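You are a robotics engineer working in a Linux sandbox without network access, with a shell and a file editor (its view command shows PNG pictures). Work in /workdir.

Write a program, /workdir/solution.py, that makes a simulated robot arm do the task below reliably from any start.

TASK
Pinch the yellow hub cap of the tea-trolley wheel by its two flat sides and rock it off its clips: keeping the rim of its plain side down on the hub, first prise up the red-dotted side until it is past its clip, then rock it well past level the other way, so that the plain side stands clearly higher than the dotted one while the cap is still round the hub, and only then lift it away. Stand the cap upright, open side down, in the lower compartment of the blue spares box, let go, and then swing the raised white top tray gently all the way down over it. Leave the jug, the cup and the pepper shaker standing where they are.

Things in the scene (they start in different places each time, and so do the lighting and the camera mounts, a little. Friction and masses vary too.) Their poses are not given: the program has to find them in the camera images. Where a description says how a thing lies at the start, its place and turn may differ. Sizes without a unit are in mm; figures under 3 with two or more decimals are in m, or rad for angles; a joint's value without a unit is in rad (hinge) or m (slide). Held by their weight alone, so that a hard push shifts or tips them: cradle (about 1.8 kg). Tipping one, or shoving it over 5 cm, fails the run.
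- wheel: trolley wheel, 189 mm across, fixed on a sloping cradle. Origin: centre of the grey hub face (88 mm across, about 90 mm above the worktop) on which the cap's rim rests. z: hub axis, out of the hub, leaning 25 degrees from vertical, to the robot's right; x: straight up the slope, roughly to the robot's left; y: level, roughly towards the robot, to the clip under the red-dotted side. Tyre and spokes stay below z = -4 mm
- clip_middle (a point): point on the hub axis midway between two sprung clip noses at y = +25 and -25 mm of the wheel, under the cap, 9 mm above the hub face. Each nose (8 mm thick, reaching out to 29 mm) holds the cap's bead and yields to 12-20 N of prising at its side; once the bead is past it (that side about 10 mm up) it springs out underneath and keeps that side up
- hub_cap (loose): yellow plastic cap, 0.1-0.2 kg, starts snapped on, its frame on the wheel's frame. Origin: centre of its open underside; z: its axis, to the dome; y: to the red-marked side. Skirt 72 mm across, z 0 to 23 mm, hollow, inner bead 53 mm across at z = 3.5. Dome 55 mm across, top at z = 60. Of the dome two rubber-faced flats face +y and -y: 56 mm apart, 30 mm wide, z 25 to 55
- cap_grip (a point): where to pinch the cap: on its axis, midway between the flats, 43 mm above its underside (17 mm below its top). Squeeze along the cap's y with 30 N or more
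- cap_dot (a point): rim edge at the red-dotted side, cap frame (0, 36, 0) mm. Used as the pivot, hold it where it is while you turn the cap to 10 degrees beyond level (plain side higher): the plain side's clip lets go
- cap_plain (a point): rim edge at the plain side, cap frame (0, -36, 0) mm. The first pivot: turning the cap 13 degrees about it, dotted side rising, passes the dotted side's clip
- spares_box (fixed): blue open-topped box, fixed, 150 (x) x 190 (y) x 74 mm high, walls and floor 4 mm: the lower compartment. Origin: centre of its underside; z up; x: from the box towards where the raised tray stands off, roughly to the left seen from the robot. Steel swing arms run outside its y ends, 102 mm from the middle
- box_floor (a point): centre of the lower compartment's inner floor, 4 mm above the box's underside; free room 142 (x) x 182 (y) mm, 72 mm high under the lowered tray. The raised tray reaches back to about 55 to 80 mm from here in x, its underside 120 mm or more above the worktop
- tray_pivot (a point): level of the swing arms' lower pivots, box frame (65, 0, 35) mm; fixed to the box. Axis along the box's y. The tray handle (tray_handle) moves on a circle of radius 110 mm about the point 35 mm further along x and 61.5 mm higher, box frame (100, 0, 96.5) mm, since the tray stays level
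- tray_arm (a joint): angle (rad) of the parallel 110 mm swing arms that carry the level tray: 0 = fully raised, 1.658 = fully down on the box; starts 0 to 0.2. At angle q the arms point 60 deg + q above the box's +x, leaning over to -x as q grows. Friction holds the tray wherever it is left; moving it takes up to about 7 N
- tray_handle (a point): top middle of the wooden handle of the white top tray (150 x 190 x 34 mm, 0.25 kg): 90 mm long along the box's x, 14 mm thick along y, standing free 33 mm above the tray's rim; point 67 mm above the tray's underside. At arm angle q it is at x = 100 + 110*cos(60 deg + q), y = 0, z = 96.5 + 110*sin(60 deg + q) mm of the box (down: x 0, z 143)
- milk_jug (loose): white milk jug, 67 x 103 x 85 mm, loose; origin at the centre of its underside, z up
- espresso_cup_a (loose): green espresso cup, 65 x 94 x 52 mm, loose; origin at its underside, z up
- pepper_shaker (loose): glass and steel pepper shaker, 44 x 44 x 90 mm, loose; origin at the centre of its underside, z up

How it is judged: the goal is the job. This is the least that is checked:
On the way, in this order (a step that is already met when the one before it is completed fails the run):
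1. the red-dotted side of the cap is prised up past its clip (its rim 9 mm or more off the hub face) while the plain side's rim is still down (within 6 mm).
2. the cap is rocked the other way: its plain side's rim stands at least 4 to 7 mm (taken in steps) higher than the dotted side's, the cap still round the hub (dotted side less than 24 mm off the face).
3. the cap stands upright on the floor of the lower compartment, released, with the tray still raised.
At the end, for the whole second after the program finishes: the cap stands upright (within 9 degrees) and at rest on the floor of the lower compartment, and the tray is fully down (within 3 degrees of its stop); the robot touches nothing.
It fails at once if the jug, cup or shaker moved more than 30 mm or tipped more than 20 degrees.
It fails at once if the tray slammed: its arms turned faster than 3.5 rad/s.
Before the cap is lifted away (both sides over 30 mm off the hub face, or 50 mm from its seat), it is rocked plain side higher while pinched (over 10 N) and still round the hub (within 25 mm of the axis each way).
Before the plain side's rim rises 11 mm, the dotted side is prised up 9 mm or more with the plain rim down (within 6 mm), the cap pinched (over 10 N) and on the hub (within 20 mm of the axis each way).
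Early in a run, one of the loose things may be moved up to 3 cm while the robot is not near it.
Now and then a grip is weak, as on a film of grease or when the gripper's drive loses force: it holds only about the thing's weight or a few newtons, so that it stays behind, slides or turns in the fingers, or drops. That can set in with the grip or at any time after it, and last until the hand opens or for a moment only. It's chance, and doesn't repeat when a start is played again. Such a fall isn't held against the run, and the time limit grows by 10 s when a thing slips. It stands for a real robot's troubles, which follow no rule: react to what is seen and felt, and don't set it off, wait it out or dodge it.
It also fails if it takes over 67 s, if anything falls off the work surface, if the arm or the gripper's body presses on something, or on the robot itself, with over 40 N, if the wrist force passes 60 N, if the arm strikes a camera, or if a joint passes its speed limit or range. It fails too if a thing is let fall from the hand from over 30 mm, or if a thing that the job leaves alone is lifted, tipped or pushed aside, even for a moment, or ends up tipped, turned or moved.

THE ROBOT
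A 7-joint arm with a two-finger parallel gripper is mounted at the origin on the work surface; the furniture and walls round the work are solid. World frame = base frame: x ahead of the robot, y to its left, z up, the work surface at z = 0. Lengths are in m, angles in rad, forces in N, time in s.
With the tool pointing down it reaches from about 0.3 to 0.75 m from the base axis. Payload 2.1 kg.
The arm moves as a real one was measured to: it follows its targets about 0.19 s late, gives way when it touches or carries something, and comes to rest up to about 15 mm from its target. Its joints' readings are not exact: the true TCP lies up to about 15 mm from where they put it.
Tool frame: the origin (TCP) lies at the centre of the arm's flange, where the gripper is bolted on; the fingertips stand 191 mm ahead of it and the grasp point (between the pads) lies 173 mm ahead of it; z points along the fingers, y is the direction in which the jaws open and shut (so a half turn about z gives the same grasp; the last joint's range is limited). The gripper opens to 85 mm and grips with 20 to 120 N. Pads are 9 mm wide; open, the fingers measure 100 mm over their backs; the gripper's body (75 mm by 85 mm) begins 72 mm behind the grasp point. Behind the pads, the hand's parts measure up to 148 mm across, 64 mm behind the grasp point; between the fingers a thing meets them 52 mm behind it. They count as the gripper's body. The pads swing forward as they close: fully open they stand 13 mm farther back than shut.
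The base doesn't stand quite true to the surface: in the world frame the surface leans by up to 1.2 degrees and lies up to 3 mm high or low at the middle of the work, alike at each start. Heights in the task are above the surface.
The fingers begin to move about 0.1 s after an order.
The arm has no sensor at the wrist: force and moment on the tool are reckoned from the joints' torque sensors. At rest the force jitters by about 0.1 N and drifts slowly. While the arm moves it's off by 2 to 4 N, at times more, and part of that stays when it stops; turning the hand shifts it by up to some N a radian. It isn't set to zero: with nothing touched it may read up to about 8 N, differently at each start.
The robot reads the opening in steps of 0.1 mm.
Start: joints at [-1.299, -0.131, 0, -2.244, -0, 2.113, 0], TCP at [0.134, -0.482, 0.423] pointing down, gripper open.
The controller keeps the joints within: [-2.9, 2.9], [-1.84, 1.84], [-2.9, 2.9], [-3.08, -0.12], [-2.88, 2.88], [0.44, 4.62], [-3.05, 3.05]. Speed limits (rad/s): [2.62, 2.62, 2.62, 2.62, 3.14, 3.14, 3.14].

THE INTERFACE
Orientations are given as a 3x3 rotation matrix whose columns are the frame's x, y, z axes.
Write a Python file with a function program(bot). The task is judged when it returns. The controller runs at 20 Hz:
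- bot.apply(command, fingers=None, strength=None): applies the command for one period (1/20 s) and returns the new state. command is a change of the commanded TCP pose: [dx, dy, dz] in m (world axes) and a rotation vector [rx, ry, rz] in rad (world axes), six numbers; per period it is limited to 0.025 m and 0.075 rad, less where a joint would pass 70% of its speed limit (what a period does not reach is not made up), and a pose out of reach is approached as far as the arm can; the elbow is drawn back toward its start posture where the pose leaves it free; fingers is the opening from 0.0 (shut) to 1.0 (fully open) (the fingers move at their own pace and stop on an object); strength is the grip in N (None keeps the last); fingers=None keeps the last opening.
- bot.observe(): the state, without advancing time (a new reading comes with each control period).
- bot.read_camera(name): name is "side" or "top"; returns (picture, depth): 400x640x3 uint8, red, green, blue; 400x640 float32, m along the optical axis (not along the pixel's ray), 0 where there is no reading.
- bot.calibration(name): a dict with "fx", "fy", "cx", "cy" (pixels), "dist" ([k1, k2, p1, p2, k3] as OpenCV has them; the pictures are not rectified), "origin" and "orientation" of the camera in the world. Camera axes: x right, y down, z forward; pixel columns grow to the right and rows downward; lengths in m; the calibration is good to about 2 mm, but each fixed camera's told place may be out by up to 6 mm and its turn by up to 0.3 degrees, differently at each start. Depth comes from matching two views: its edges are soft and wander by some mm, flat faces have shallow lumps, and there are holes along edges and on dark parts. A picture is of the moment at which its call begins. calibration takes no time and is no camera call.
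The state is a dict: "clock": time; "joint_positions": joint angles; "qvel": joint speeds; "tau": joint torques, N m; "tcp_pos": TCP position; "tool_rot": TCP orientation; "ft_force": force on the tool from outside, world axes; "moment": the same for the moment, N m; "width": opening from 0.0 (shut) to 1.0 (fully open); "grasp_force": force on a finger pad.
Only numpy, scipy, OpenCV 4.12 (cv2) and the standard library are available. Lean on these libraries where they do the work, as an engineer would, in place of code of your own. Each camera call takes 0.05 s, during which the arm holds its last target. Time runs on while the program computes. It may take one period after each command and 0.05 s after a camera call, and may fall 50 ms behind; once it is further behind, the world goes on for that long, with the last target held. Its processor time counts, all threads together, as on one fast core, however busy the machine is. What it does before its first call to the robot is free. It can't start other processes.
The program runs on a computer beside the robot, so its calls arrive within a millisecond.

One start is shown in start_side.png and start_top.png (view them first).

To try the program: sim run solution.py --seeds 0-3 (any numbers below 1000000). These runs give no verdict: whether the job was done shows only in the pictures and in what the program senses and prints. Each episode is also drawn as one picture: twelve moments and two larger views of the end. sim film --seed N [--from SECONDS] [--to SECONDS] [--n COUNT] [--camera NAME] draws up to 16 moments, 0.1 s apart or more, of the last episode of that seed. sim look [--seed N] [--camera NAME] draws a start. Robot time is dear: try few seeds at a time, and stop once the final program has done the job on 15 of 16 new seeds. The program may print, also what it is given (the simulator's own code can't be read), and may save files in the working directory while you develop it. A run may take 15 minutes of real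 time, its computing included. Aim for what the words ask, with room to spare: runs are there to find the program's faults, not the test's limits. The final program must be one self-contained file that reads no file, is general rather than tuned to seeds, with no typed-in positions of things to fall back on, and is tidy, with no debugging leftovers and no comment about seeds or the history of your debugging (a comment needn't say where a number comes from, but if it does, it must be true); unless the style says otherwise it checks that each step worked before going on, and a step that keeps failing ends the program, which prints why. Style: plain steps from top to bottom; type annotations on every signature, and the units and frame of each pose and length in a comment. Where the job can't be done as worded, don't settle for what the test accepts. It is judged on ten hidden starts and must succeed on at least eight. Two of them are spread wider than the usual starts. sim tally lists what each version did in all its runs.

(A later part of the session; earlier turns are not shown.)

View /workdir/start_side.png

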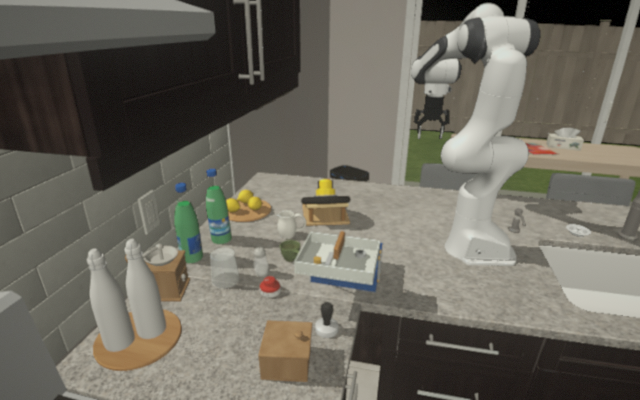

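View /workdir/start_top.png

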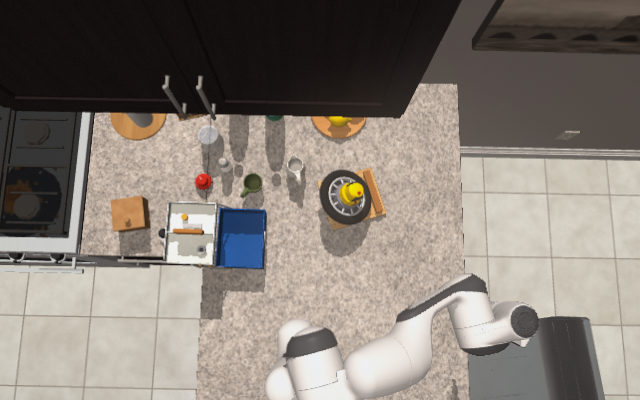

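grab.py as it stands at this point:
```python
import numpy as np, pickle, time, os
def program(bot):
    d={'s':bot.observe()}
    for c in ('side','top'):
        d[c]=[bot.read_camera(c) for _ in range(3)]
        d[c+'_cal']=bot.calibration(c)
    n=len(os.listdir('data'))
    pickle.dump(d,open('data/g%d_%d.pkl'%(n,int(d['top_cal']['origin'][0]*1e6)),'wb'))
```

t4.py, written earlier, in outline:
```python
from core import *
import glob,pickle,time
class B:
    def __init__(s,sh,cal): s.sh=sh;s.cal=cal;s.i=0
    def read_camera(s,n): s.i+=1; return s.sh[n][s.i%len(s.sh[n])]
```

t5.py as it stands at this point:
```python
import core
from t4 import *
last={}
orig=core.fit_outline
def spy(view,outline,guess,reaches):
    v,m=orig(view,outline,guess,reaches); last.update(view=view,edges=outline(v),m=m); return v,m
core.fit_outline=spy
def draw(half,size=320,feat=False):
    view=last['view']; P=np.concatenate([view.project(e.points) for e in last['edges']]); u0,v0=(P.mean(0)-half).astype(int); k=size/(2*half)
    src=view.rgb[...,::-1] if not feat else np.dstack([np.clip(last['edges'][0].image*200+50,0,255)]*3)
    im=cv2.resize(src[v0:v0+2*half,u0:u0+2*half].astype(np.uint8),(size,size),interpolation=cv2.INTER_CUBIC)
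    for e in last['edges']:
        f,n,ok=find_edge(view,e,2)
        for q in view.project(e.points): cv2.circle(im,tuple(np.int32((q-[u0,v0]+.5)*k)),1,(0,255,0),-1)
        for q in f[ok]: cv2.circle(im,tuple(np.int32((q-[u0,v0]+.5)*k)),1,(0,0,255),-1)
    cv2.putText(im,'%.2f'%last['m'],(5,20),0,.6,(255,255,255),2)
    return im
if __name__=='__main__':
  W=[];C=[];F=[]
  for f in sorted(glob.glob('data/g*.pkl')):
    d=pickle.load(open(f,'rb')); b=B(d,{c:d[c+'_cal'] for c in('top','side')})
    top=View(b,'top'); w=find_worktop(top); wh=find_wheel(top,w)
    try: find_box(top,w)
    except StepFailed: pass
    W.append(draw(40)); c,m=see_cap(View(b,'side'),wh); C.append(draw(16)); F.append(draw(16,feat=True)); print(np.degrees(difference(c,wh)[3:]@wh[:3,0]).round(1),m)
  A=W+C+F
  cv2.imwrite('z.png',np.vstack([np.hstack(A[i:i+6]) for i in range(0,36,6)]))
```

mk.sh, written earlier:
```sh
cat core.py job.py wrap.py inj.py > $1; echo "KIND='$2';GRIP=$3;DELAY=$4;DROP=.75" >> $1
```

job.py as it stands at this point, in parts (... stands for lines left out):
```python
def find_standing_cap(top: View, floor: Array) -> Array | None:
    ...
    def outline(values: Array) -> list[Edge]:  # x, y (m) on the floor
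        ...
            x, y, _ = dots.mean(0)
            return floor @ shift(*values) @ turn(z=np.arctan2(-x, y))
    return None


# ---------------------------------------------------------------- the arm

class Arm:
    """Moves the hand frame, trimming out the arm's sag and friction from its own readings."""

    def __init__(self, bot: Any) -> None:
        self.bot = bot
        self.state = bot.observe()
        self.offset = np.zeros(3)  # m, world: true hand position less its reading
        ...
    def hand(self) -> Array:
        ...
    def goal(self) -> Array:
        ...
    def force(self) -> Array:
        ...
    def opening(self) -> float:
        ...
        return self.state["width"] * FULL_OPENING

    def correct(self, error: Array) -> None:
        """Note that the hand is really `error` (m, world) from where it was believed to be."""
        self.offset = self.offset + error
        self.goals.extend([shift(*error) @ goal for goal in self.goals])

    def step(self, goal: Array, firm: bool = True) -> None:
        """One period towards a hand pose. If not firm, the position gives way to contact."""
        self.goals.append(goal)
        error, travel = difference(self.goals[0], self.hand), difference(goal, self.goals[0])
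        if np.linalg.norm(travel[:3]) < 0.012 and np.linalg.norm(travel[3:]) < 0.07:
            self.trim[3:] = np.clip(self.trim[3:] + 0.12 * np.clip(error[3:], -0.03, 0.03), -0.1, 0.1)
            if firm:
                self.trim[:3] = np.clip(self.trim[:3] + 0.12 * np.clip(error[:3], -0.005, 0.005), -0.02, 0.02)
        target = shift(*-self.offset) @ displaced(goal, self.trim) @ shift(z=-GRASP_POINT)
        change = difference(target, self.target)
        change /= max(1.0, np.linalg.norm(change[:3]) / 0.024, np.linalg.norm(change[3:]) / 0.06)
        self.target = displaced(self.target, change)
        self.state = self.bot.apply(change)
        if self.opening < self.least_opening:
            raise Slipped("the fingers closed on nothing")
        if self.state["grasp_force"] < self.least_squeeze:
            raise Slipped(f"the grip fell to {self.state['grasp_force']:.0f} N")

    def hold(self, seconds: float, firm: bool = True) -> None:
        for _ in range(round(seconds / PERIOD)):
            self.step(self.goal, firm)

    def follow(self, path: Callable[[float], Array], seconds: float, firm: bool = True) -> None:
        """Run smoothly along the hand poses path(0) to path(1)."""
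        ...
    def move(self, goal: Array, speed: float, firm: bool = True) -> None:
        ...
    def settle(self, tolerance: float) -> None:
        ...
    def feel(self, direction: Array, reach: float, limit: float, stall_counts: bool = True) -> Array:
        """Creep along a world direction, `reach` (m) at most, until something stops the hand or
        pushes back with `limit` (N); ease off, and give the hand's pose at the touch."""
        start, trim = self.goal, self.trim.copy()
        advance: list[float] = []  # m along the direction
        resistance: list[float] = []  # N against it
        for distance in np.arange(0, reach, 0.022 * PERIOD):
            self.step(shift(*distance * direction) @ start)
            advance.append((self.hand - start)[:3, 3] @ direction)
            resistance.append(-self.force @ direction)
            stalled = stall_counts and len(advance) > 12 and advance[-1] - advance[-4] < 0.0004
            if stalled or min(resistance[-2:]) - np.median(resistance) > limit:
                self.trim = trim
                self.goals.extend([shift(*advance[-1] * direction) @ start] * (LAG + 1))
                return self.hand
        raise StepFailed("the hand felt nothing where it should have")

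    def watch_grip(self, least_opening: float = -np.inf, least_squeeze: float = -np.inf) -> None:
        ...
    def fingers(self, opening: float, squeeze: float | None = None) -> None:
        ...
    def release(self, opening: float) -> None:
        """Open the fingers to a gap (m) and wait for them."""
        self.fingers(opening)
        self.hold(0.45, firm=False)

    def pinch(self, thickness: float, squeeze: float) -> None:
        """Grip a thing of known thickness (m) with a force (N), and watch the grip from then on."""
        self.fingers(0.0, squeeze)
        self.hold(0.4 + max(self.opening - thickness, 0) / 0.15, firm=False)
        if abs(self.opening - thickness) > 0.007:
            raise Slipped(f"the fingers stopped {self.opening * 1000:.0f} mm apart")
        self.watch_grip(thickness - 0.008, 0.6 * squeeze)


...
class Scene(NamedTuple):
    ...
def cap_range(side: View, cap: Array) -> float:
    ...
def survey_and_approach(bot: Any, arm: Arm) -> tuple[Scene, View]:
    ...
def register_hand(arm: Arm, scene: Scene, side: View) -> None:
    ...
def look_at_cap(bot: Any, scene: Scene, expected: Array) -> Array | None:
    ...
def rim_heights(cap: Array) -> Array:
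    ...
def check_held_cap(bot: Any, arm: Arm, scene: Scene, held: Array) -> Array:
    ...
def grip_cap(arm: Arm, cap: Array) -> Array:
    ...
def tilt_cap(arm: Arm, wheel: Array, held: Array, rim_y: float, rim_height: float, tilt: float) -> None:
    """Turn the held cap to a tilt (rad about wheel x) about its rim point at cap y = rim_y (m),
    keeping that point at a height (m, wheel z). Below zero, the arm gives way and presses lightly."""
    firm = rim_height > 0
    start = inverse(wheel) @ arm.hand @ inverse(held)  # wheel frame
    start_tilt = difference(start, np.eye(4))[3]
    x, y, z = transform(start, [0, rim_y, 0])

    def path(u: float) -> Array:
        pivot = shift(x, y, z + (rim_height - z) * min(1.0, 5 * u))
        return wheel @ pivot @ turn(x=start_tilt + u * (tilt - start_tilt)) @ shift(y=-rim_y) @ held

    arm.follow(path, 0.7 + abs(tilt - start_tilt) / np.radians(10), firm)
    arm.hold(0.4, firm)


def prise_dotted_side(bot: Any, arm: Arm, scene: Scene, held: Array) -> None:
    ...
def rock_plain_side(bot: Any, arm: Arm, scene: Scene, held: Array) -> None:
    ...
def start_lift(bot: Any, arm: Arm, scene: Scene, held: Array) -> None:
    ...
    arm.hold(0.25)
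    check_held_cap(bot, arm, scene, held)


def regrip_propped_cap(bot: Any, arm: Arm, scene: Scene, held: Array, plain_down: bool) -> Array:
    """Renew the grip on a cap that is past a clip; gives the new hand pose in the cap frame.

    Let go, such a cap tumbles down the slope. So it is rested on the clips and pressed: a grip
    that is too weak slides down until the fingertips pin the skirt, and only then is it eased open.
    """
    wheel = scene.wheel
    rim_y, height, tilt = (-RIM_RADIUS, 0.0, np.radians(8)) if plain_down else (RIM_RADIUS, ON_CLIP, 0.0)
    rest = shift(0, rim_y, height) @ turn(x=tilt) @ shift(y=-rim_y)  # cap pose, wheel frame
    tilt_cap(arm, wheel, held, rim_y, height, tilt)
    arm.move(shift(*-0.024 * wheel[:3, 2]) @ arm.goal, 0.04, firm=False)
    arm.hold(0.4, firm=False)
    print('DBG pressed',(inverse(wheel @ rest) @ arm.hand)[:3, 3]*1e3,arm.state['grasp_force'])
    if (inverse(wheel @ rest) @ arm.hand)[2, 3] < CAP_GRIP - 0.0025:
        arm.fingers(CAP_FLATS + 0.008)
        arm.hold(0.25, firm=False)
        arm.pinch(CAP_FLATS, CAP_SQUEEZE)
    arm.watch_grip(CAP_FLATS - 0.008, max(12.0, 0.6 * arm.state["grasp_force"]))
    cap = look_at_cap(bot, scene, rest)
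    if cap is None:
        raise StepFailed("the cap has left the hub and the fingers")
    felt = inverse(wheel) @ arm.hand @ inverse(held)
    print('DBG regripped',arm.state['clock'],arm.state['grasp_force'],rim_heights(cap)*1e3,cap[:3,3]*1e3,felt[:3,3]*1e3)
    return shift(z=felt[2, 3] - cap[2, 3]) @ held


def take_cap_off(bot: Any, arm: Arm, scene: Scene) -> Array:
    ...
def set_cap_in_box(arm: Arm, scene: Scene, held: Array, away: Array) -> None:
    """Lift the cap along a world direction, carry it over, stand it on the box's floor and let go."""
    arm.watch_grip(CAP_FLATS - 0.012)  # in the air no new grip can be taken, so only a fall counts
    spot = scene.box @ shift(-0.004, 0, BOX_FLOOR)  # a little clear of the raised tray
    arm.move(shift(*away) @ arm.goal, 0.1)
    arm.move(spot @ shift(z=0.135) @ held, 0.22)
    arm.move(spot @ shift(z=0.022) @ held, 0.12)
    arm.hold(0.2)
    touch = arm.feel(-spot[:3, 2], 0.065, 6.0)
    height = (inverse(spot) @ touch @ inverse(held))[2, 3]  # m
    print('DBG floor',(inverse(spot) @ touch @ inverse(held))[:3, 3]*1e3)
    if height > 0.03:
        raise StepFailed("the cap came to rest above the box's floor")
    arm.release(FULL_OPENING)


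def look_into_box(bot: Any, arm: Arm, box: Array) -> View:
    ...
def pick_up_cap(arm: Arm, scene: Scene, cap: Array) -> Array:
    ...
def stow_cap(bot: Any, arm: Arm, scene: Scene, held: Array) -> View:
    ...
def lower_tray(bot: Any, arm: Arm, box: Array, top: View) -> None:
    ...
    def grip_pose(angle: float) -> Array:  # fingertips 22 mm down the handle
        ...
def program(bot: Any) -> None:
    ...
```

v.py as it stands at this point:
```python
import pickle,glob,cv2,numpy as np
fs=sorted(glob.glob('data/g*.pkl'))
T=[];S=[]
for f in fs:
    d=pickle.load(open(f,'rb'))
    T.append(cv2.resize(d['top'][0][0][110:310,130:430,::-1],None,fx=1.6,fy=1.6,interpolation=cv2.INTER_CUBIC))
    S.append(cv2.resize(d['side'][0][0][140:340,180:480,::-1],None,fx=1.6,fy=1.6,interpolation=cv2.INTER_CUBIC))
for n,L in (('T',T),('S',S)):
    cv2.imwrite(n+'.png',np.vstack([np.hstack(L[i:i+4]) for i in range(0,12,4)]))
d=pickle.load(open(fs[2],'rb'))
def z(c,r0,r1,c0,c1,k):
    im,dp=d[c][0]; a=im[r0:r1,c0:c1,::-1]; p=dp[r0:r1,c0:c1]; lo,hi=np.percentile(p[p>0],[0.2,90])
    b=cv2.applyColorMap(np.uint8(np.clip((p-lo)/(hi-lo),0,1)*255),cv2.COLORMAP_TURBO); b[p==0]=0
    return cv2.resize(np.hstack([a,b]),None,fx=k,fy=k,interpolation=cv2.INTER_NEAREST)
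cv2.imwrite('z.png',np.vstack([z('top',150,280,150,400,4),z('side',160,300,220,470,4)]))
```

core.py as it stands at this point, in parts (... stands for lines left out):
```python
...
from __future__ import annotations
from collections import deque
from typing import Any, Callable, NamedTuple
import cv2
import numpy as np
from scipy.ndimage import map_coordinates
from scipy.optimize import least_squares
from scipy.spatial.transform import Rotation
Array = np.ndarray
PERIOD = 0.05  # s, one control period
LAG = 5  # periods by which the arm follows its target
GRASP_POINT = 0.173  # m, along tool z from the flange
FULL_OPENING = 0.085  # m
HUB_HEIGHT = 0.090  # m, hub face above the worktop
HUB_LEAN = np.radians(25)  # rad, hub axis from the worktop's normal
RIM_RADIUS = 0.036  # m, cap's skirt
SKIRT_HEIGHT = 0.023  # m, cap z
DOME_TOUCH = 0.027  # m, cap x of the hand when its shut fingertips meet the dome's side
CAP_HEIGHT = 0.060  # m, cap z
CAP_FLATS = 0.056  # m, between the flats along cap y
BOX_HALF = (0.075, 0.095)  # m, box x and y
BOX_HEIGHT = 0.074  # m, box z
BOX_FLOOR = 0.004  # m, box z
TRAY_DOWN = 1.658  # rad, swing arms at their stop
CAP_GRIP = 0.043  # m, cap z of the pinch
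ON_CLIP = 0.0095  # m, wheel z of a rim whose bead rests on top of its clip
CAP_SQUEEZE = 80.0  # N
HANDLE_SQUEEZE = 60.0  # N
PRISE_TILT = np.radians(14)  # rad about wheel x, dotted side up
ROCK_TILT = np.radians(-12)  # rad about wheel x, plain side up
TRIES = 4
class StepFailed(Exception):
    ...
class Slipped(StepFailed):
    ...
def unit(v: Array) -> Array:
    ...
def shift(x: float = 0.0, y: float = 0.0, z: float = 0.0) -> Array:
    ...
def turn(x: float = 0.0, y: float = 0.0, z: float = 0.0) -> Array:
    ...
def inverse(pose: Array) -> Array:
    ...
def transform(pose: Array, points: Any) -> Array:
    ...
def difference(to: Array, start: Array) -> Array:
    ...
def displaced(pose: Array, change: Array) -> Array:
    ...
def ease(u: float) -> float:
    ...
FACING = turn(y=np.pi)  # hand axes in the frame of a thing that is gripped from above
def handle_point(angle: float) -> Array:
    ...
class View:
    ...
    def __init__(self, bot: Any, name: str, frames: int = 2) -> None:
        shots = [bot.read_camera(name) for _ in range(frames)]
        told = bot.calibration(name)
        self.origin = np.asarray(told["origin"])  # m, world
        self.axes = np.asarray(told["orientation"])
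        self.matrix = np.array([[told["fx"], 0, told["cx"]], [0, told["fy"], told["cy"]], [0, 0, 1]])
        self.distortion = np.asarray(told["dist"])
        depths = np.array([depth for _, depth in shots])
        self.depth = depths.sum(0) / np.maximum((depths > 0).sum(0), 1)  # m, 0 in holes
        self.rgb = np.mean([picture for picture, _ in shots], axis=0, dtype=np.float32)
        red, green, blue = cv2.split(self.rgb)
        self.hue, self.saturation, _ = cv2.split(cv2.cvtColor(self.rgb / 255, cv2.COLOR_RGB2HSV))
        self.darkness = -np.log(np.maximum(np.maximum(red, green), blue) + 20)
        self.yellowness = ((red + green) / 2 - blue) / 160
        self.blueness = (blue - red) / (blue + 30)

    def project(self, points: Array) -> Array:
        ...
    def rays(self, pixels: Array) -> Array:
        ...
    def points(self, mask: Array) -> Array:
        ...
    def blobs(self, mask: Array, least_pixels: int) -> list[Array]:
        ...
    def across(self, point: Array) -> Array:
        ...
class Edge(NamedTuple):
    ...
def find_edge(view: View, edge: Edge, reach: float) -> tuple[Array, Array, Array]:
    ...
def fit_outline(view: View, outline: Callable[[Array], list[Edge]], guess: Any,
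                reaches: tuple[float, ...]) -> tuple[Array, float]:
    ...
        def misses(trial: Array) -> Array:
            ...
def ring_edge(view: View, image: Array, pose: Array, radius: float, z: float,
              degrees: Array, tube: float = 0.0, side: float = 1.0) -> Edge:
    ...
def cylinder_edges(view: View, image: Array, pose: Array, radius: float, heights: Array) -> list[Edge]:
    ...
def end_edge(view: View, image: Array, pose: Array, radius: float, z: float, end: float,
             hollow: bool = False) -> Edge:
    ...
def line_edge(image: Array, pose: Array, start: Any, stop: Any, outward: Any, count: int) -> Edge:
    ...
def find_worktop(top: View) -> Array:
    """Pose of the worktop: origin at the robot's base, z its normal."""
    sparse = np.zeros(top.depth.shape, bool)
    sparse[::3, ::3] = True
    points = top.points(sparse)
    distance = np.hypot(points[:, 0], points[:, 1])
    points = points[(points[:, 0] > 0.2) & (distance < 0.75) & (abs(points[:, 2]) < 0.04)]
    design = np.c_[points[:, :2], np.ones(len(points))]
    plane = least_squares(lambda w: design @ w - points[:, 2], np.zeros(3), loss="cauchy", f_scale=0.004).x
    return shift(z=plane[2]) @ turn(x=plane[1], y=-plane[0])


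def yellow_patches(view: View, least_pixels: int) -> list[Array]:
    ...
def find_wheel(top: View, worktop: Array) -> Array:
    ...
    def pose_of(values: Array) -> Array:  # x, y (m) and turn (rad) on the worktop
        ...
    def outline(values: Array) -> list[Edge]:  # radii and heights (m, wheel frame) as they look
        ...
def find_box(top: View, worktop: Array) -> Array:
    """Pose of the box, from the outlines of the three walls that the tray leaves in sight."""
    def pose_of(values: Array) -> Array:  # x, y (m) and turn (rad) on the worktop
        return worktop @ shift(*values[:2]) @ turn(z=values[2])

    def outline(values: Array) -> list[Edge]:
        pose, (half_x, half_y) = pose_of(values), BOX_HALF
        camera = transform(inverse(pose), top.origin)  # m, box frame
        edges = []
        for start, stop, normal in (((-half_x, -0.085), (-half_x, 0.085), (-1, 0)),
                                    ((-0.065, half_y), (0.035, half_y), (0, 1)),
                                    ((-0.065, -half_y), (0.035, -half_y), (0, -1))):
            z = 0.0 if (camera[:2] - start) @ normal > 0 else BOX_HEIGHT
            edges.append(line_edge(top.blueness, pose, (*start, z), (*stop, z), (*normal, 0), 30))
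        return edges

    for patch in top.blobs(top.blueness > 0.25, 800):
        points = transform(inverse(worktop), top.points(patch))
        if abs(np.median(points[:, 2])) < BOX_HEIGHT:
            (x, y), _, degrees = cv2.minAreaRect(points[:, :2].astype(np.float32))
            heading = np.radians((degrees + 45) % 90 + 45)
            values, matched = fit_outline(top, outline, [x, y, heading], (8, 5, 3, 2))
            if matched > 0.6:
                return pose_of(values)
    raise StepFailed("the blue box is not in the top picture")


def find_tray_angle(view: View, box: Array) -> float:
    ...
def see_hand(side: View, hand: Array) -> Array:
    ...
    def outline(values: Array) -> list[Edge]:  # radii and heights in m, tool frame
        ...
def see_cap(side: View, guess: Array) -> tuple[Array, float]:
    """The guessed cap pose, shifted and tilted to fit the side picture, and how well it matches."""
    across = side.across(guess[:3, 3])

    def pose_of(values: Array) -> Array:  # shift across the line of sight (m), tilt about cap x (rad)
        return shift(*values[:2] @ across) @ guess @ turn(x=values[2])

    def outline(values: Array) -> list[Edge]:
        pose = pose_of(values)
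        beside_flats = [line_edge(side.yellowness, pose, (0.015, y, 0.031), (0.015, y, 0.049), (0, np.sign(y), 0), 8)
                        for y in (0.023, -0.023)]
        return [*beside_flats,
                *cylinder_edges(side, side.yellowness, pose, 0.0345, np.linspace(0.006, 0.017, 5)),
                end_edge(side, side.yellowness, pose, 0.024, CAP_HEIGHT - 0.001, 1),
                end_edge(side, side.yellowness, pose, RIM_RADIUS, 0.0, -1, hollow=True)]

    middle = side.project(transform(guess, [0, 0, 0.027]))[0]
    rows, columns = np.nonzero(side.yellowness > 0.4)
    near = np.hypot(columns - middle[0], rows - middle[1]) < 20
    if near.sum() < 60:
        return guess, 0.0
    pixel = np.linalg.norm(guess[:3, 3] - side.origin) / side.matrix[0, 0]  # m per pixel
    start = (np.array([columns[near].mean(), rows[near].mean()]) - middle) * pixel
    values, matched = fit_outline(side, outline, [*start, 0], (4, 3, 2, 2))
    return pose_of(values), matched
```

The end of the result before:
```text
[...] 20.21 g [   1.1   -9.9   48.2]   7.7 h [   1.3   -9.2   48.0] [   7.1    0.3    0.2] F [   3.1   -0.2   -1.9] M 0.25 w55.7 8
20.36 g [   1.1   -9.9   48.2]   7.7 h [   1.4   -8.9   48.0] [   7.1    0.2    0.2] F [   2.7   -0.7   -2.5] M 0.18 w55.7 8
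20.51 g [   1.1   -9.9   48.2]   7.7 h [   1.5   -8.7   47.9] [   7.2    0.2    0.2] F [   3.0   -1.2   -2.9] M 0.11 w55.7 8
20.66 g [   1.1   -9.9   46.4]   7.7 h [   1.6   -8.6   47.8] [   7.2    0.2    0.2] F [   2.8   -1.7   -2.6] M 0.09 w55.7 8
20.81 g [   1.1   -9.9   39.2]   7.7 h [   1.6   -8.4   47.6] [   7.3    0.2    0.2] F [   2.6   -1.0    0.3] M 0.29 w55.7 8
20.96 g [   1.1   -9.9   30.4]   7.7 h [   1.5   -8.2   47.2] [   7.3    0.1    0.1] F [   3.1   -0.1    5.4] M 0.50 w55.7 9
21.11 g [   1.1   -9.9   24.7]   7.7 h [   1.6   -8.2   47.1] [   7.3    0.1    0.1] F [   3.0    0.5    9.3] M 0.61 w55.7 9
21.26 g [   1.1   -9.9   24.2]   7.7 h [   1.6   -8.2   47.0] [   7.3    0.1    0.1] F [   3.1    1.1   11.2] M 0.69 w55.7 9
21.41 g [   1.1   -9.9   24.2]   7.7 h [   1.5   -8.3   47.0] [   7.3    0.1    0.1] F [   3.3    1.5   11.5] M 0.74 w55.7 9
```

```bash
cd /workdir; python3 - <<'E'
import re
s=open('job.py').read()
s=s.replace("firm: bool = True","servo: Array = FIRM").replace("firm=False","SOFT").replace(", firm)",", servo)")
s=s.replace('''        """One period towards a hand pose. If not firm, the position gives way to contact."""''','''        """One period towards a hand pose. `servo` projects onto the world directions in which
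        the position is trimmed; in the others the arm gives way to contact."""''')
s=s.replace('''            self.trim[3:] = np.clip(self.trim[3:] + 0.12 * np.clip(error[3:], -0.03, 0.03), -0.1, 0.1)
            if firm:
                self.trim[:3] = np.clip(self.trim[:3] + 0.12 * np.clip(error[:3], -0.005, 0.005), -0.02, 0.02)
''','''            error[:3] = servo @ error[:3]
            self.trim += 0.12 * np.clip(error, -TRIM_LIMIT / 4, TRIM_LIMIT / 4)
            self.trim = np.clip(self.trim, -TRIM_LIMIT, TRIM_LIMIT)
''')
s=s.replace('''class Arm:''','''FIRM = np.eye(3)  # the hand's position is held in every direction
SOFT = np.zeros((3, 3))  # it gives way in every direction
TRIM_LIMIT = np.array([0.02, 0.02, 0.02, 0.1, 0.1, 0.1])  # m and rad, world axes


class Arm:''')
s=s.replace("    firm = rim_height > 0\n","    servo = FIRM if rim_height > 0 else SOFT\n")
s=s.replace('''    arm.move(shift(*-0.024 * wheel[:3, 2]) @ arm.goal, 0.04, SOFT)
    arm.hold(0.4, SOFT)
''','''    sideways = wheel[:3, :2] @ wheel[:3, :2].T  # held along the hub face, giving way along its axis
    arm.move(shift(*-0.02 * wheel[:3, 2]) @ arm.goal, 0.03, sideways)
    arm.hold(0.3, sideways)
''')
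s=s.replace('''    if (inverse(wheel @ rest) @ arm.hand)[2, 3] < CAP_GRIP - 0.0025:
        arm.fingers(CAP_FLATS + 0.008)
        arm.hold(0.25, SOFT)
''','''    slid = (inverse(wheel @ rest) @ arm.hand)[2, 3] < CAP_GRIP - 0.0025
    if slid or arm.state["grasp_force"] < 0.6 * CAP_SQUEEZE:
        for slack in (0.001, 0.008):  # m
            arm.fingers(CAP_FLATS + slack)
            arm.hold(0.25, SOFT)
''')
s=s.replace('''So it is rested on the clips and pressed: a grip
    that is too weak slides down until the fingertips pin the skirt, and only then is it eased open.''','''So it is rested on the clips and pressed, and
    the fingers open only so far that their tips slide down to the skirt and pin it there.''')
open('job.py','w').write(s)
E
sh mk.sh d1.py loose 1 2.7; sh mk.sh d2.py loose 1 6.0; echo LOOSE=55.7 | tee -a d1.py >> d2.py; sim run d1.py --seeds 7| grep -v drawn; sim run d2.py --seeds 4-5| grep -v drawn
```

```text
seed 7: ran (40.48 s, 0.23 s of it while the program computed)
  peaks (forces smoothed over 0.04 s; joint_speed as a share of its limit): {'wrist_N': 15.08, 'joint_speed': 0.37}
  printed:
    DBG moved 0.0018729274656420262 1.0
    DBG vis [ 1.1 -3.4 -7.1]
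    DBG touch [21.6  0.2 61.6] [ 3.2  8.5 -3.5]
    INJECT loose 11.7
    Gripping the cap anew: the grip fell to 8 N.
    DBG after slip 12.075 15.451724894367004 -2.8207213942317644
    DBG pressed [-7.2 -5.1 43. ] 8.125663250684738
    DBG regripped 15.925 84.07111072442603 [ 9.2 -2.1] [ 0.  -0.3  3.6] [1.4 0.8 0.3]
    DBG 17.7 felt [15.  -2.7] [4.9 0.6] seen [14.8 -4.6] slip [ 0.  -0.3 -1.1] 1.4
    DBG 21.5 felt [15.3 30.3] [5.3 1.2] seen [17.3 30.2] slip [ 0.  -0.2  0.9] 1.7
    DBG 22.1 felt [26.9 43.4] [ 2.1 -2. ] seen [28.5 43.7] slip [ 0. -1.  1.] 1.1
    DBG floor [ 0.4 -3.   1.7]
    DBG stands [-9.3  1.7  4. ] -0.7875233209063065
    DBG q 0.04000000000000012 0.04000000000000012
    DBG tray [  0.9  -4.6 139.8]
    DBG angle 1.6550000000000016
    Done: the cap stands in the box and the tray is down.
    weak 11.8 31.2 74
    data/r_176045.pkl
1 run
seed 4: ran (42.23 s, 0.23 s of it while the program computed)
  peaks (forces smoothed over 0.04 s; joint_speed as a share of its limit): {'wrist_N': 13.53, 'joint_speed': 0.35}
  printed:
    DBG moved 0.001740324102784265 1.0
    DBG vis [-3.7  7.2 -6.8]
    DBG touch [17.9 -1.2 61.6] [-8.3 10.8 -3.6]
    DBG 13.1 felt [17.1 -0.7] [ 1.4 -1.4] seen [15.1 -2.4] slip [ 0.  -0.4 -1.8] -0.2
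    INJECT loose 16.0
    Gripping the cap anew: the grip fell to 6 N.
    DBG after slip 16.425 16.764203449443315 30.165954101026244
    DBG pressed [ 0.2 -2.5 42.2] 4.916361719369888
    DBG regripped 20.725 84.07733133375586 [9.3 8.5] [ 0.  -1.3  8.9] [ 0.5 -1.8  3.6]
    DBG 23.1 felt [15.8 30.9] [0.4 0.5] seen [17.3 30.5] slip [0.  0.3 0.6] 1.5
    DBG 23.7 felt [25.9 42.5] [-1.7 -3.1] seen [27.5 42.1] slip [ 0.  -0.3  0.6] 1.6
    DBG floor [-0.2 -1.3  4.2]
    DBG stands [-13.    4.6   4. ] 1.8674465394553577
    DBG q 0.09000000000000016 0.09000000000000016
    DBG tray [ -0.6  -3.9 138.3]
    DBG angle 1.6500000000000015
    Done: the cap stands in the box and the tray is down.
    weak 16.2 32.8 57
    data/r_176917.pkl
seed 5: ran (42.25 s, 0.25 s of it while the program computed)
  peaks (forces smoothed over 0.04 s; joint_speed as a share of its limit): {'wrist_N': 15.45, 'joint_speed': 0.32}
  printed:
    DBG moved 0.002319435130796752 1.0
    DBG vis [-1.2  2.8 -1.3]
    DBG touch [17.5 -4.1 61. ] [-4.2  9.   2.2]
    Gripping the cap anew: the grip fell to 5 N.
    DBG after slip 10.2 0.19104621699208496 0.42964053035505295
    DBG 15.1 felt [17.  -0.7] [ 0.8 -0.2] seen [16.5 -1.8] slip [ 0.   0.5 -0.8] 0.5
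    INJECT loose 15.3
    Gripping the cap anew: the grip fell to 7 N.
    DBG after slip 15.7 16.097763389747353 -1.226050138401602
    DBG pressed [-5.9 -2.8 42.4] 8.077353090047836
    DBG regripped 19.55 83.69932987844754 [ 9.4 -1.8] [0.  1.8 3.8] [ 0.8  2.7 -0.1]
    DBG 22.7 felt [20.2 35.4] [7.5 2.9] seen [18.4 32.7] slip [ 0.  -1.7 -2.2] 0.7
    DBG 23.4 felt [25.7 41.6] [0.3 3. ] seen [23.7 39.5] slip [ 0. -2. -2.] 0.1
    DBG floor [ 0.4 -2.5  2.1]
    DBG stands [-9.5  1.7  4. ] 3.875568561434465
    DBG q 0.10500000000000018 0.10500000000000018
    DBG tray [ -1.4  -2.5 139.7]
    DBG angle 1.6600000000000015
    Done: the cap stands in the box and the tray is down.
    weak 9.8 19.2 95
    data/r_151067.pkl
2 run
```

```bash
cd /workdir; python3 - <<'E'
s=open('job.py').read()
s=s.replace('''            error[:3] = servo @ error[:3]
            self.trim += 0.12 * np.clip(error, -TRIM_LIMIT / 4, TRIM_LIMIT / 4)
            self.trim = np.clip(self.trim, -TRIM_LIMIT, TRIM_LIMIT)
''','''            error = np.clip(error, -TRIM_LIMIT / 4, TRIM_LIMIT / 4)
            self.trim = np.clip(self.trim + 0.12 * np.r_[servo @ error[:3], error[3:]], -TRIM_LIMIT, TRIM_LIMIT)
''')
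s=s.replace('''    sideways = wheel''','''    free_trim = arm.trim
    sideways = wheel''').replace('''    arm.watch_grip(CAP_FLATS - 0.008, max''','''    arm.trim = free_trim
    arm.watch_grip(CAP_FLATS - 0.008, max''').replace("self.trim.copy()","self.trim").replace("shift(z=0.135)","shift(z=0.14)")
open('job.py','w').write(s)
E
sed -i 's/range(3)/range(2)/' grab.py; sim run grab.py --seeds 100-119 | tail -1
cat > t10.py <<'E'
import glob,pickle,numpy as np,cv2
from t4 import B
ns={}; exec(compile(open('core.py').read()+open('job.py').read(),'x','exec'),globals())
np.set_printoptions(precision=2,suppress=True,linewidth=200)
def mod(sh,k):
    f={'id':lambda a:a,'dim':lambda a:a*.6,'haze':lambda a:a*.75+40,'warm':lambda a:a*[1.1,1,.82],'cold':lambda a:a*[.85,1,1.15],'bright':lambda a:a*1.3}[k]
    return {c:[(np.clip(f(p*1.),0,255).astype(np.uint8),d) for p,d in sh[c]] for c in('top','side')}
def tr(name,f,ref,key):
    try: r=f()
    except StepFailed: r=None
    if r is None: print('  FAIL',name,key); return None
    if ref is not None:
        e=abs(r-ref) if np.isscalar(r) else max(np.linalg.norm(difference(r,ref)[:3])*20,np.linalg.norm(difference(r,ref)[3:]))
        if e>.05: print('  OFF',name,key,round(e,3))
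    return r
def sc(b,wh):
    c,m=see_cap(View(b,'side'),wh); return c if m>.6 else None
rows=[]
for f in sorted(glob.glob('data/g*.pkl')):
    d=pickle.load(open(f,'rb')); cal={c:d[c+'_cal'] for c in('top','side')}; R=[None]*4
    for k in ('id','dim','haze','warm','cold','bright'):
        b=B(mod(d,k),cal); top=View(b,'top'); w=find_worktop(top); key=f+k
        r=[tr('wheel',lambda:find_wheel(top,w),R[0],key),tr('box',lambda:find_box(top,w),R[1],key)]
        if k=='id': R[:2]=r
        if R[0] is None or R[1] is None: break
        r2=[tr('tray',lambda:find_tray_angle(top,R[1]),R[2],key),tr('cap',lambda:sc(b,R[0]),R[3],key)]
        if k=='id': R[2:]=r2; rows.append([*R[0][:2,3],np.degrees(np.arctan2(R[0][1,0],R[0][0,0])),*R[1][:2,3],np.degrees(np.arctan2(R[1][1,0],R[1][0,0])),R[2]])
print(np.min(rows,0),np.max(rows,0),len(rows))
for f in sorted(glob.glob('data/r*.pkl')):
    d=pickle.load(open(f,'rb')); T=[r for n,t,r in d['pics'] if n=='top' and t>15]; S=[(t,r) for n,t,r in d['pics'] if n=='side' and t>5]
    if len(T)<4: continue
    box=d['extra']['box']; R=[None]*2
    for k in ('id','dim','haze','warm','cold','bright'):
        v=[View(B(mod({'top':x,'side':x},k),d['cal']),'top') for x in (T[-4:-2],T[-2:])]
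        r=[tr('stand',lambda:find_standing_cap(v[0],box@shift(z=.004)),None,f+k),tr('down',lambda:find_tray_angle(v[1],box),R[1],f+k)]
        if k=='id': R=r
E
python3 t10.py
```

```text
20 run
  FAIL cap data/g1_174696.pklwarm
  FAIL cap data/g1_174696.pklbright
  OFF tray data/g26_180968.pklhaze 0.05
  FAIL box data/g29_143626.pklid
  FAIL cap data/g30_150383.pklwarm
  FAIL cap data/g36_181240.pklwarm
  FAIL cap data/g37_151429.pklwarm
  FAIL cap data/g38_154165.pklwarm
  FAIL cap data/g42_181993.pkldim
  FAIL cap data/g44_176793.pklwarm
  FAIL tray data/g5_158839.pklcold
[ 0.4  -0.31 68.64  0.37 -0.03 77.32 -0.01] [  0.53  -0.05 106.96   0.51   0.23  99.61   0.2 ] 31
  OFF down data/r_152243.pklhaze 0.06
  FAIL stand data/r_158839.pklhaze
  FAIL down data/r_158839.pklhaze
  FAIL stand data/r_158839.pklcold
  FAIL down data/r_158839.pklcold
  OFF down data/r_163644.pklcold 0.05
```

```bash
cd /workdir; python3 - <<'E'
s=open('core.py').read()
s=s.replace('''        self.rgb = np.mean([picture for picture, _ in shots], axis=0, dtype=np.float32)
        red, green, blue = cv2.split(self.rgb)
        self.hue, self.saturation, _ = cv2.split(cv2.cvtColor(self.rgb / 255, cv2.COLOR_RGB2HSV))
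''','''
        sparse = np.zeros(self.depth.shape, bool)
        sparse[::4, ::4] = self.depth[::4, ::4] > 0
        points = self.points(sparse)
        level = (points[:, 0] > 0.2) & (np.hypot(*points[:, :2].T) < 0.75) & (abs(points[:, 2]) < 0.04)
        self.worktop_points = points[level]  # m, world

        # Take out the light's haze, strength and tint: the worktop becomes an even grey.
        rgb = np.mean([picture for picture, _ in shots], axis=0, dtype=np.float32)
        black = np.percentile(rgb[sparse], 1, axis=0)
        grey = np.percentile(rgb[sparse][level], 60, axis=0)
        self.rgb = np.maximum((rgb - black) * 170 / (grey - black), 0).astype(np.float32)
        red, green, blue = cv2.split(self.rgb)
        self.hue, self.saturation, _ = cv2.split(cv2.cvtColor(self.rgb / 255, cv2.COLOR_RGB2HSV))
''')
s=s.replace('''    sparse = np.zeros(top.depth.shape, bool)
    sparse[::3, ::3] = True
    points = top.points(sparse)
    distance = np.hypot(points[:, 0], points[:, 1])
    points = points[(points[:, 0] > 0.2) & (distance < 0.75) & (abs(points[:, 2]) < 0.04)]
''','''    points = top.worktop_points
''')
s=s.replace("np.nonzero(side.yellowness > 0.4)","np.nonzero((side.hue > 42) & (side.hue < 75) & (side.saturation > 0.45) & (side.yellowness > 0.15))")
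open('core.py','w').write(s)
E
python3 t10.py
cat > t11.py <<'E'
from t5 import *
W=[]
for f in ('data/g29_143626.pkl','data/g5_158839.pkl','data/g1_174696.pkl'):
    d=pickle.load(open(f,'rb')); b=B(d,{c:d[c+'_cal'] for c in('top','side')}); top=View(b,'top'); w=find_worktop(top); top.rgb=top.rgb.clip(0,255)
    try: find_box(top,w)
    except StepFailed: pass
    W.append(draw(60,600))
cv2.imwrite('z.png',np.hstack(W))
E
python3 t11.py
```

View /workdir/z.png

```text
  FAIL box data/g29_143626.pklid
[ 0.4  -0.31 68.41  0.37 -0.03 77.33 -0.01] [  0.53  -0.05 106.87   0.51   0.23  99.62   0.2 ] 31
```

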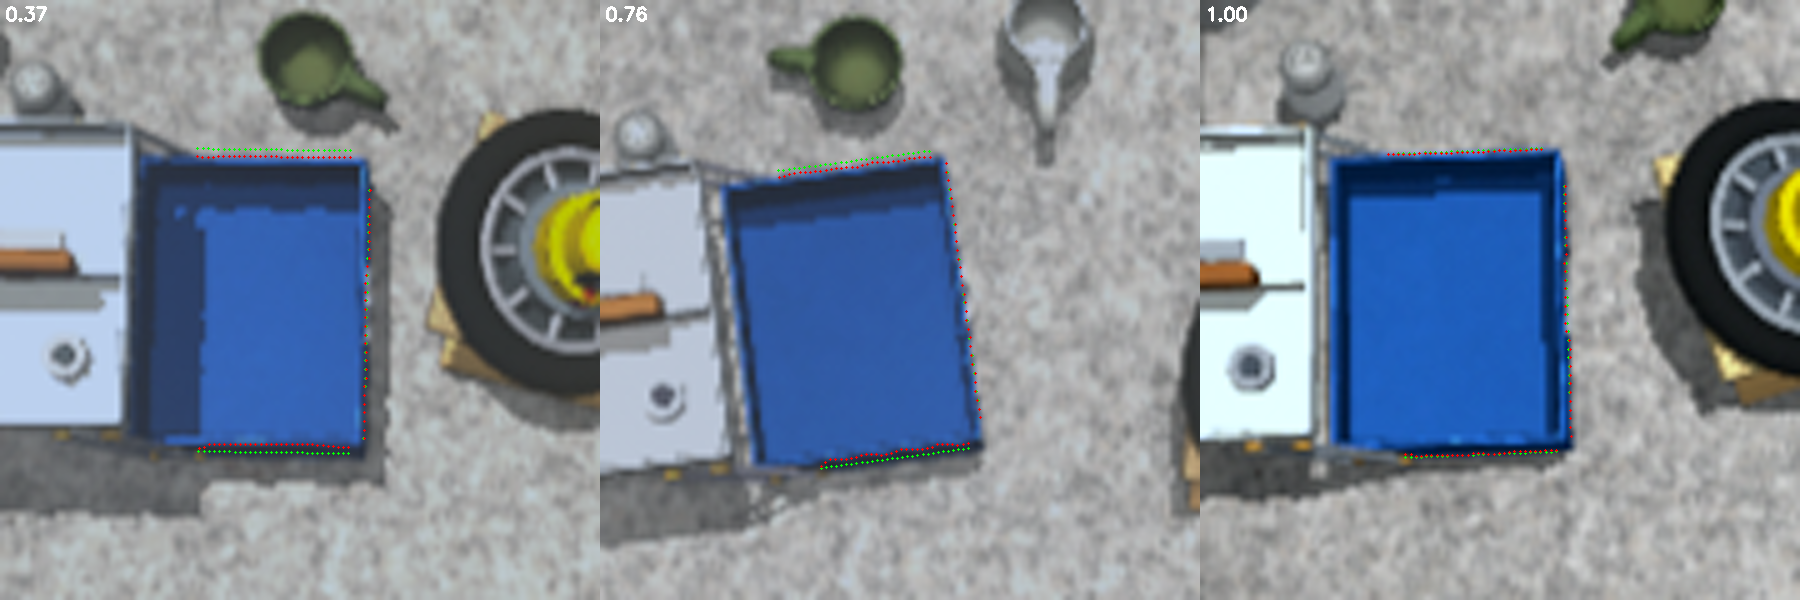

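```bash
cd /workdir; python3 - <<'E'
s=open('core.py').read()
s=s.replace('''            z = 0.0 if (camera[:2] - start) @ normal > 0 else BOX_HEIGHT
''','''            # A wall that faces the camera shows blue to its foot if lit, else only at its rim.
            z = BOX_HEIGHT / 2 if (camera[:2] - start) @ normal > 0 else BOX_HEIGHT
''').replace("top.blueness > 0.25","top.blueness > 0.33")
open('core.py','w').write(s)
E
python3 t10.py
cat > t12.py <<'E'
from t5 import *
ms=[];e=[]
for f in sorted(glob.glob('data/g*.pkl')):
    d=pickle.load(open(f,'rb')); b=B(d,{c:d[c+'_cal'] for c in('top','side')}); top=View(b,'top'); w=find_worktop(top)
    bx=find_box(top,w); m=last['m']; wh=find_wheel(top,w); ms.append((m,last['m']))
    yaw=np.arctan2(wh[1,0],wh[0,0])
    for dy in (-.7,.7):
        core.fit_outline=lambda v,o,g,r: spy(v,o,[g[0],g[1],yaw+dy],r)
        e.append(np.degrees(np.linalg.norm(difference(find_wheel(top,w),wh)[3:])))
    core.fit_outline=spy
print(np.min(ms,0),max(e))
E
python3 t12.py
cat > build.sh <<'E'
(cat core.py; cat job.py) | grep -v DBG > solution.py
cat core.py job.py wrap.py > dev.py
E
sh build.sh; sim run dev.py --seeds 200-207 | grep -v -e drawn -e 'DBG \(moved\|vis\|q \)'
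```

```text
[ 0.4  -0.31 68.41  0.36 -0.03 77.28 -0.01] [  0.53  -0.05 106.87   0.5    0.23  99.5    0.17] 32
[0.9    0.9697] 2.5510344950983135
seed 200: ran (36.58 s, 0.28 s of it while the program computed)
  peaks (forces smoothed over 0.04 s; joint_speed as a share of its limit): {'wrist_N': 11.96, 'joint_speed': 0.39}
  printed:
    DBG touch [26.   2.5 60.7] [-4.3  0.4 -1.9]
    DBG 13.1 felt [17.3 -0.5] [ 1.3 -0.9] seen [16.4 -0.3] slip [ 0.  -1.2 -0.3] -0.9
    DBG 16.9 felt [15.3 30.3] [ 1.9 -0.4] seen [16.7 33.7] slip [ 0.  -0.5  2.4] -1.6
    DBG 17.5 felt [27.1 43.8] [-0.8 -4.6] seen [29.  46.2] slip [0.  0.  2.1] -0.4
    DBG floor [-0.3 -0.8  2.3]
    DBG stands [-9.5  3.2  4. ] 0.6117825707954123
    DBG tray [ -0.8  -5.8 136. ]
    DBG angle 1.6450000000000014
    Done: the cap stands in the box and the tray is down.
    data/r_169847.pkl
seed 201: ran (39.85 s, 0.3 s of it while the program computed)
  peaks (forces smoothed over 0.04 s; joint_speed as a share of its limit): {'wrist_N': 13.01, 'joint_speed': 0.3}
  printed:
    DBG touch [16.9 -3.7 61.5] [ 0.7 10.8  0.4]
    Gripping the cap anew: the grip fell to 4 N.
    DBG after slip 10.8583 -0.200854638010129 0.258886332266186
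    DBG 15.7 felt [17.4 -0.2] [ 1.1 -0.6] seen [16.5  1. ] slip [0.  0.  0.2] -1.7
    DBG 19.5 felt [14.9 29.8] [ 2.1 -0.3] seen [13.5 30.8] slip [ 0.   0.1 -0.2] -2.0
    DBG 20.1 felt [25.8 41.6] [-0.2 -0. ] seen [24.2 43. ] slip [ 0.   0.2 -0.1] -2.4
    DBG floor [-1.2 -0.2  1.5]
    DBG stands [-10.8   7.3   4. ] 2.0911115313575594
    DBG tray [ -1.5  -8.7 137.6]
    DBG angle 1.6450000000000014
    Done: the cap stands in the box and the tray is down.
    weak 10.5 30.3 22
    data/r_142074.pkl
seed 202: ran (39.07 s, 0.27 s of it while the program computed)
  peaks (forces smoothed over 0.04 s; joint_speed as a share of its limit): {'wrist_N': 11.28, 'joint_speed': 0.3}
  printed:
    DBG touch [19.7 -4.1 61.1] [5.8 6.1 5.4]
    Gripping the cap anew: the grip fell to 11 N.
    DBG after slip 9.8083 0.14163105058843448 -0.21278408219206052
    DBG 15.9 felt [17.  -0.6] [ 1.5 -1.1] seen [15.6 -1. ] slip [ 0.   1.2 -0.9] -0.9
    DBG 19.7 felt [14.9 29.9] [ 2.4 -1.1] seen [11.  27.9] slip [ 0.   0.1 -2.9] -1.6
    DBG 20.3 felt [25.6 41.4] [ 0.2 -0.7] seen [21.6 40. ] slip [ 0.  -0.  -2.7] -2.1
    DBG floor [-0.5 -2.6  2.1]
    DBG stands [-8.8  5.8  4. ] 0.7887332274463396
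    DBG tray [ -0.9  -9.4 139.2]
    DBG angle 1.6600000000000015
    Done: the cap stands in the box and the tray is down.
    weak 9.5 29.9 23
    data/r_176357.pkl
seed 203: ran (35.98 s, 0.28 s of it while the program computed)
  peaks (forces smoothed over 0.04 s; joint_speed as a share of its limit): {'wrist_N': 16.0, 'joint_speed': 0.33}
  printed:
    DBG touch [12.3 -4.  61.1] [-2.6 17.9 -2.7]
    DBG 12.3 felt [16.4 -1.2] [ 0.9 -0.4] seen [15.9 -1.9] slip [ 0.  -1.  -0.6] 0.2
    DBG 16.0 felt [14.8 29.8] [ 2.  -0.2] seen [15.6 27.8] slip [ 0.   0.2 -0.6] 2.3
    DBG 16.7 felt [26.3 42.5] [-1.6 -1.4] seen [24.8 38.4] slip [ 0.   0.  -2.8] 2.1
    DBG floor [ 0.7 -2.6  0.8]
    DBG stands [-10.7   4.4   4. ] 6.871369681530458
    DBG tray [ -2.3  -5.3 137.9]
    DBG angle 1.6450000000000014
    Done: the cap stands in the box and the tray is down.
    data/r_145761.pkl
seed 204: ran (40.01 s, 0.26 s of it while the program computed)
  peaks (forces smoothed over 0.04 s; joint_speed as a share of its limit): {'wrist_N': 13.56, 'joint_speed': 0.41}
  printed:
    DBG touch [25.4  0.8 60.9] [5.3 1.2 2.3]
    Gripping the cap anew: the grip fell to 6 N.
    DBG after slip 10.1 -0.16280612903471306 -0.07353583926787292
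    DBG 16.2 felt [17.4 -0.2] [ 1.  -1.4] seen [14.2 -0.1] slip [ 0.  -1.1 -1.6] -2.7
    DBG 19.9 felt [15.5 30.5] [ 1.3 -0.9] seen [15.8 29.4] slip [ 0.   1.6 -0.4] 1.2
    DBG 20.6 felt [27. 44.] [ 0.5 -6.9] seen [28.  43.3] slip [0.  1.7 0.1] 1.4
    DBG floor [ 1.3 -2.   1.9]
    DBG stands [-10.6   0.8   4. ] -4.965886488993701
    DBG tray [  4.1  -4.7 134.4]
    DBG angle 1.6150000000000015
    Done: the cap stands in the box and the tray is down.
    weak 9.8 30.2 23
    data/r_146991.pkl
seed 205: ran (40.25 s, 0.25 s of it while the program computed)
  peaks (forces smoothed over 0.04 s; joint_speed as a share of its limit): {'wrist_N': 13.0, 'joint_speed': 0.32}
  printed:
    DBG touch [19.2 -1.1 60.9] [1.3 7.5 3.2]
    Gripping the cap anew: the grip fell to 4 N.
    DBG after slip 11.3417 0.07475305009536469 0.12064077035469681
    DBG 16.2 felt [17.2 -0.4] [ 0.5 -1. ] seen [14.7 -2.7] slip [ 0.   1.1 -2.4] -0.2
    DBG 19.9 felt [15. 30.] [ 1.3 -0.6] seen [13.6 29.6] slip [ 0.   1.2 -1. ] -0.8
    DBG 20.6 felt [26.5 42.7] [-0.7 -2.7] seen [24. 43.] slip [ 0.   0.2 -1.1] -2.3
    DBG floor [ 0.7 -2.7  2. ]
    DBG stands [-11.2   5.8   4. ] -5.145886140276502
    DBG tray [  1.   -9.4 139.2]
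    DBG angle 1.6450000000000014
    Done: the cap stands in the box and the tray is down.
    weak 11.0 31.0 25
    data/r_152082.pkl
seed 206: ran (44.96 s, 0.26 s of it while the program computed)
  peaks (forces smoothed over 0.04 s; joint_speed as a share of its limit): {'wrist_N': 13.54, 'joint_speed': 0.29}
  printed:
    DBG touch [22.1  1.6 60.8] [-4.7  5.9 -1.9]
    Gripping the cap anew: the grip fell to 4 N.
    DBG after slip 11.0 -0.07909146387557271 -1.4456110367531338
    Gripping the cap anew: the grip fell to 45 N.
    DBG after slip 13.95 0.07447123526925947 -1.3149185336020588
    Gripping the cap anew: the grip fell to 22 N.
    DBG after slip 16.6 0.1917946220167632 -1.3636825426915142
    DBG 21.4 felt [17.1 -0.5] [ 0.6 -1.2] seen [15.5 -2.5] slip [ 0.  -0.  -1.8] 0.3
    DBG 25.2 felt [15.9 30.9] [-0.1 -0.1] seen [16.9 29.9] slip [0.  0.7 0. ] 1.6
    DBG 25.9 felt [27.  43.4] [-2.2 -3. ] seen [27.5 42.5] slip [ 0.  -0.  -0.2] 1.2
    DBG floor [-1.2  0.4  2.4]
    DBG stands [-11.2   9.9   4. ] 3.8041943482552987
    DBG tray [ -2.   -8.7 136.9]
    DBG angle 1.6450000000000014
    Done: the cap stands in the box and the tray is down.
    weak 10.7 35.6 62
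    data/r_161846.pkl
seed 207: ran (36.85 s, 0.2 s of it while the program computed)
  peaks (forces smoothed over 0.04 s; joint_speed as a share of its limit): {'wrist_N': 14.65, 'joint_speed': 0.37}
  printed:
    DBG touch [21.1  2.3 60.7] [-4.7  4.1  2.1]
    DBG 13.5 felt [17.4 -0.2] [ 0.9 -0.4] seen [17.4 -0.8] slip [ 0.  -0.6 -0.3] 0.5
    DBG 17.2 felt [14.9 29.9] [ 2.1 -0.2] seen [17.5 32.4] slip [ 0.  -0.   2.6] 0.1
    DBG 17.9 felt [26.5 42.7] [-1.6 -1.6] seen [29.6 45.4] slip [0.  0.  2.9] 0.4
    DBG floor [-0.  -2.1  2.1]
    DBG stands [-9.7  5.6  4. ] 4.821147004303572
    DBG tray [ -1.5  -9.4 138.6]
    DBG angle 1.6100000000000014
    Done: the cap stands in the box and the tray is down.
    data/r_141483.pkl
8 run
```

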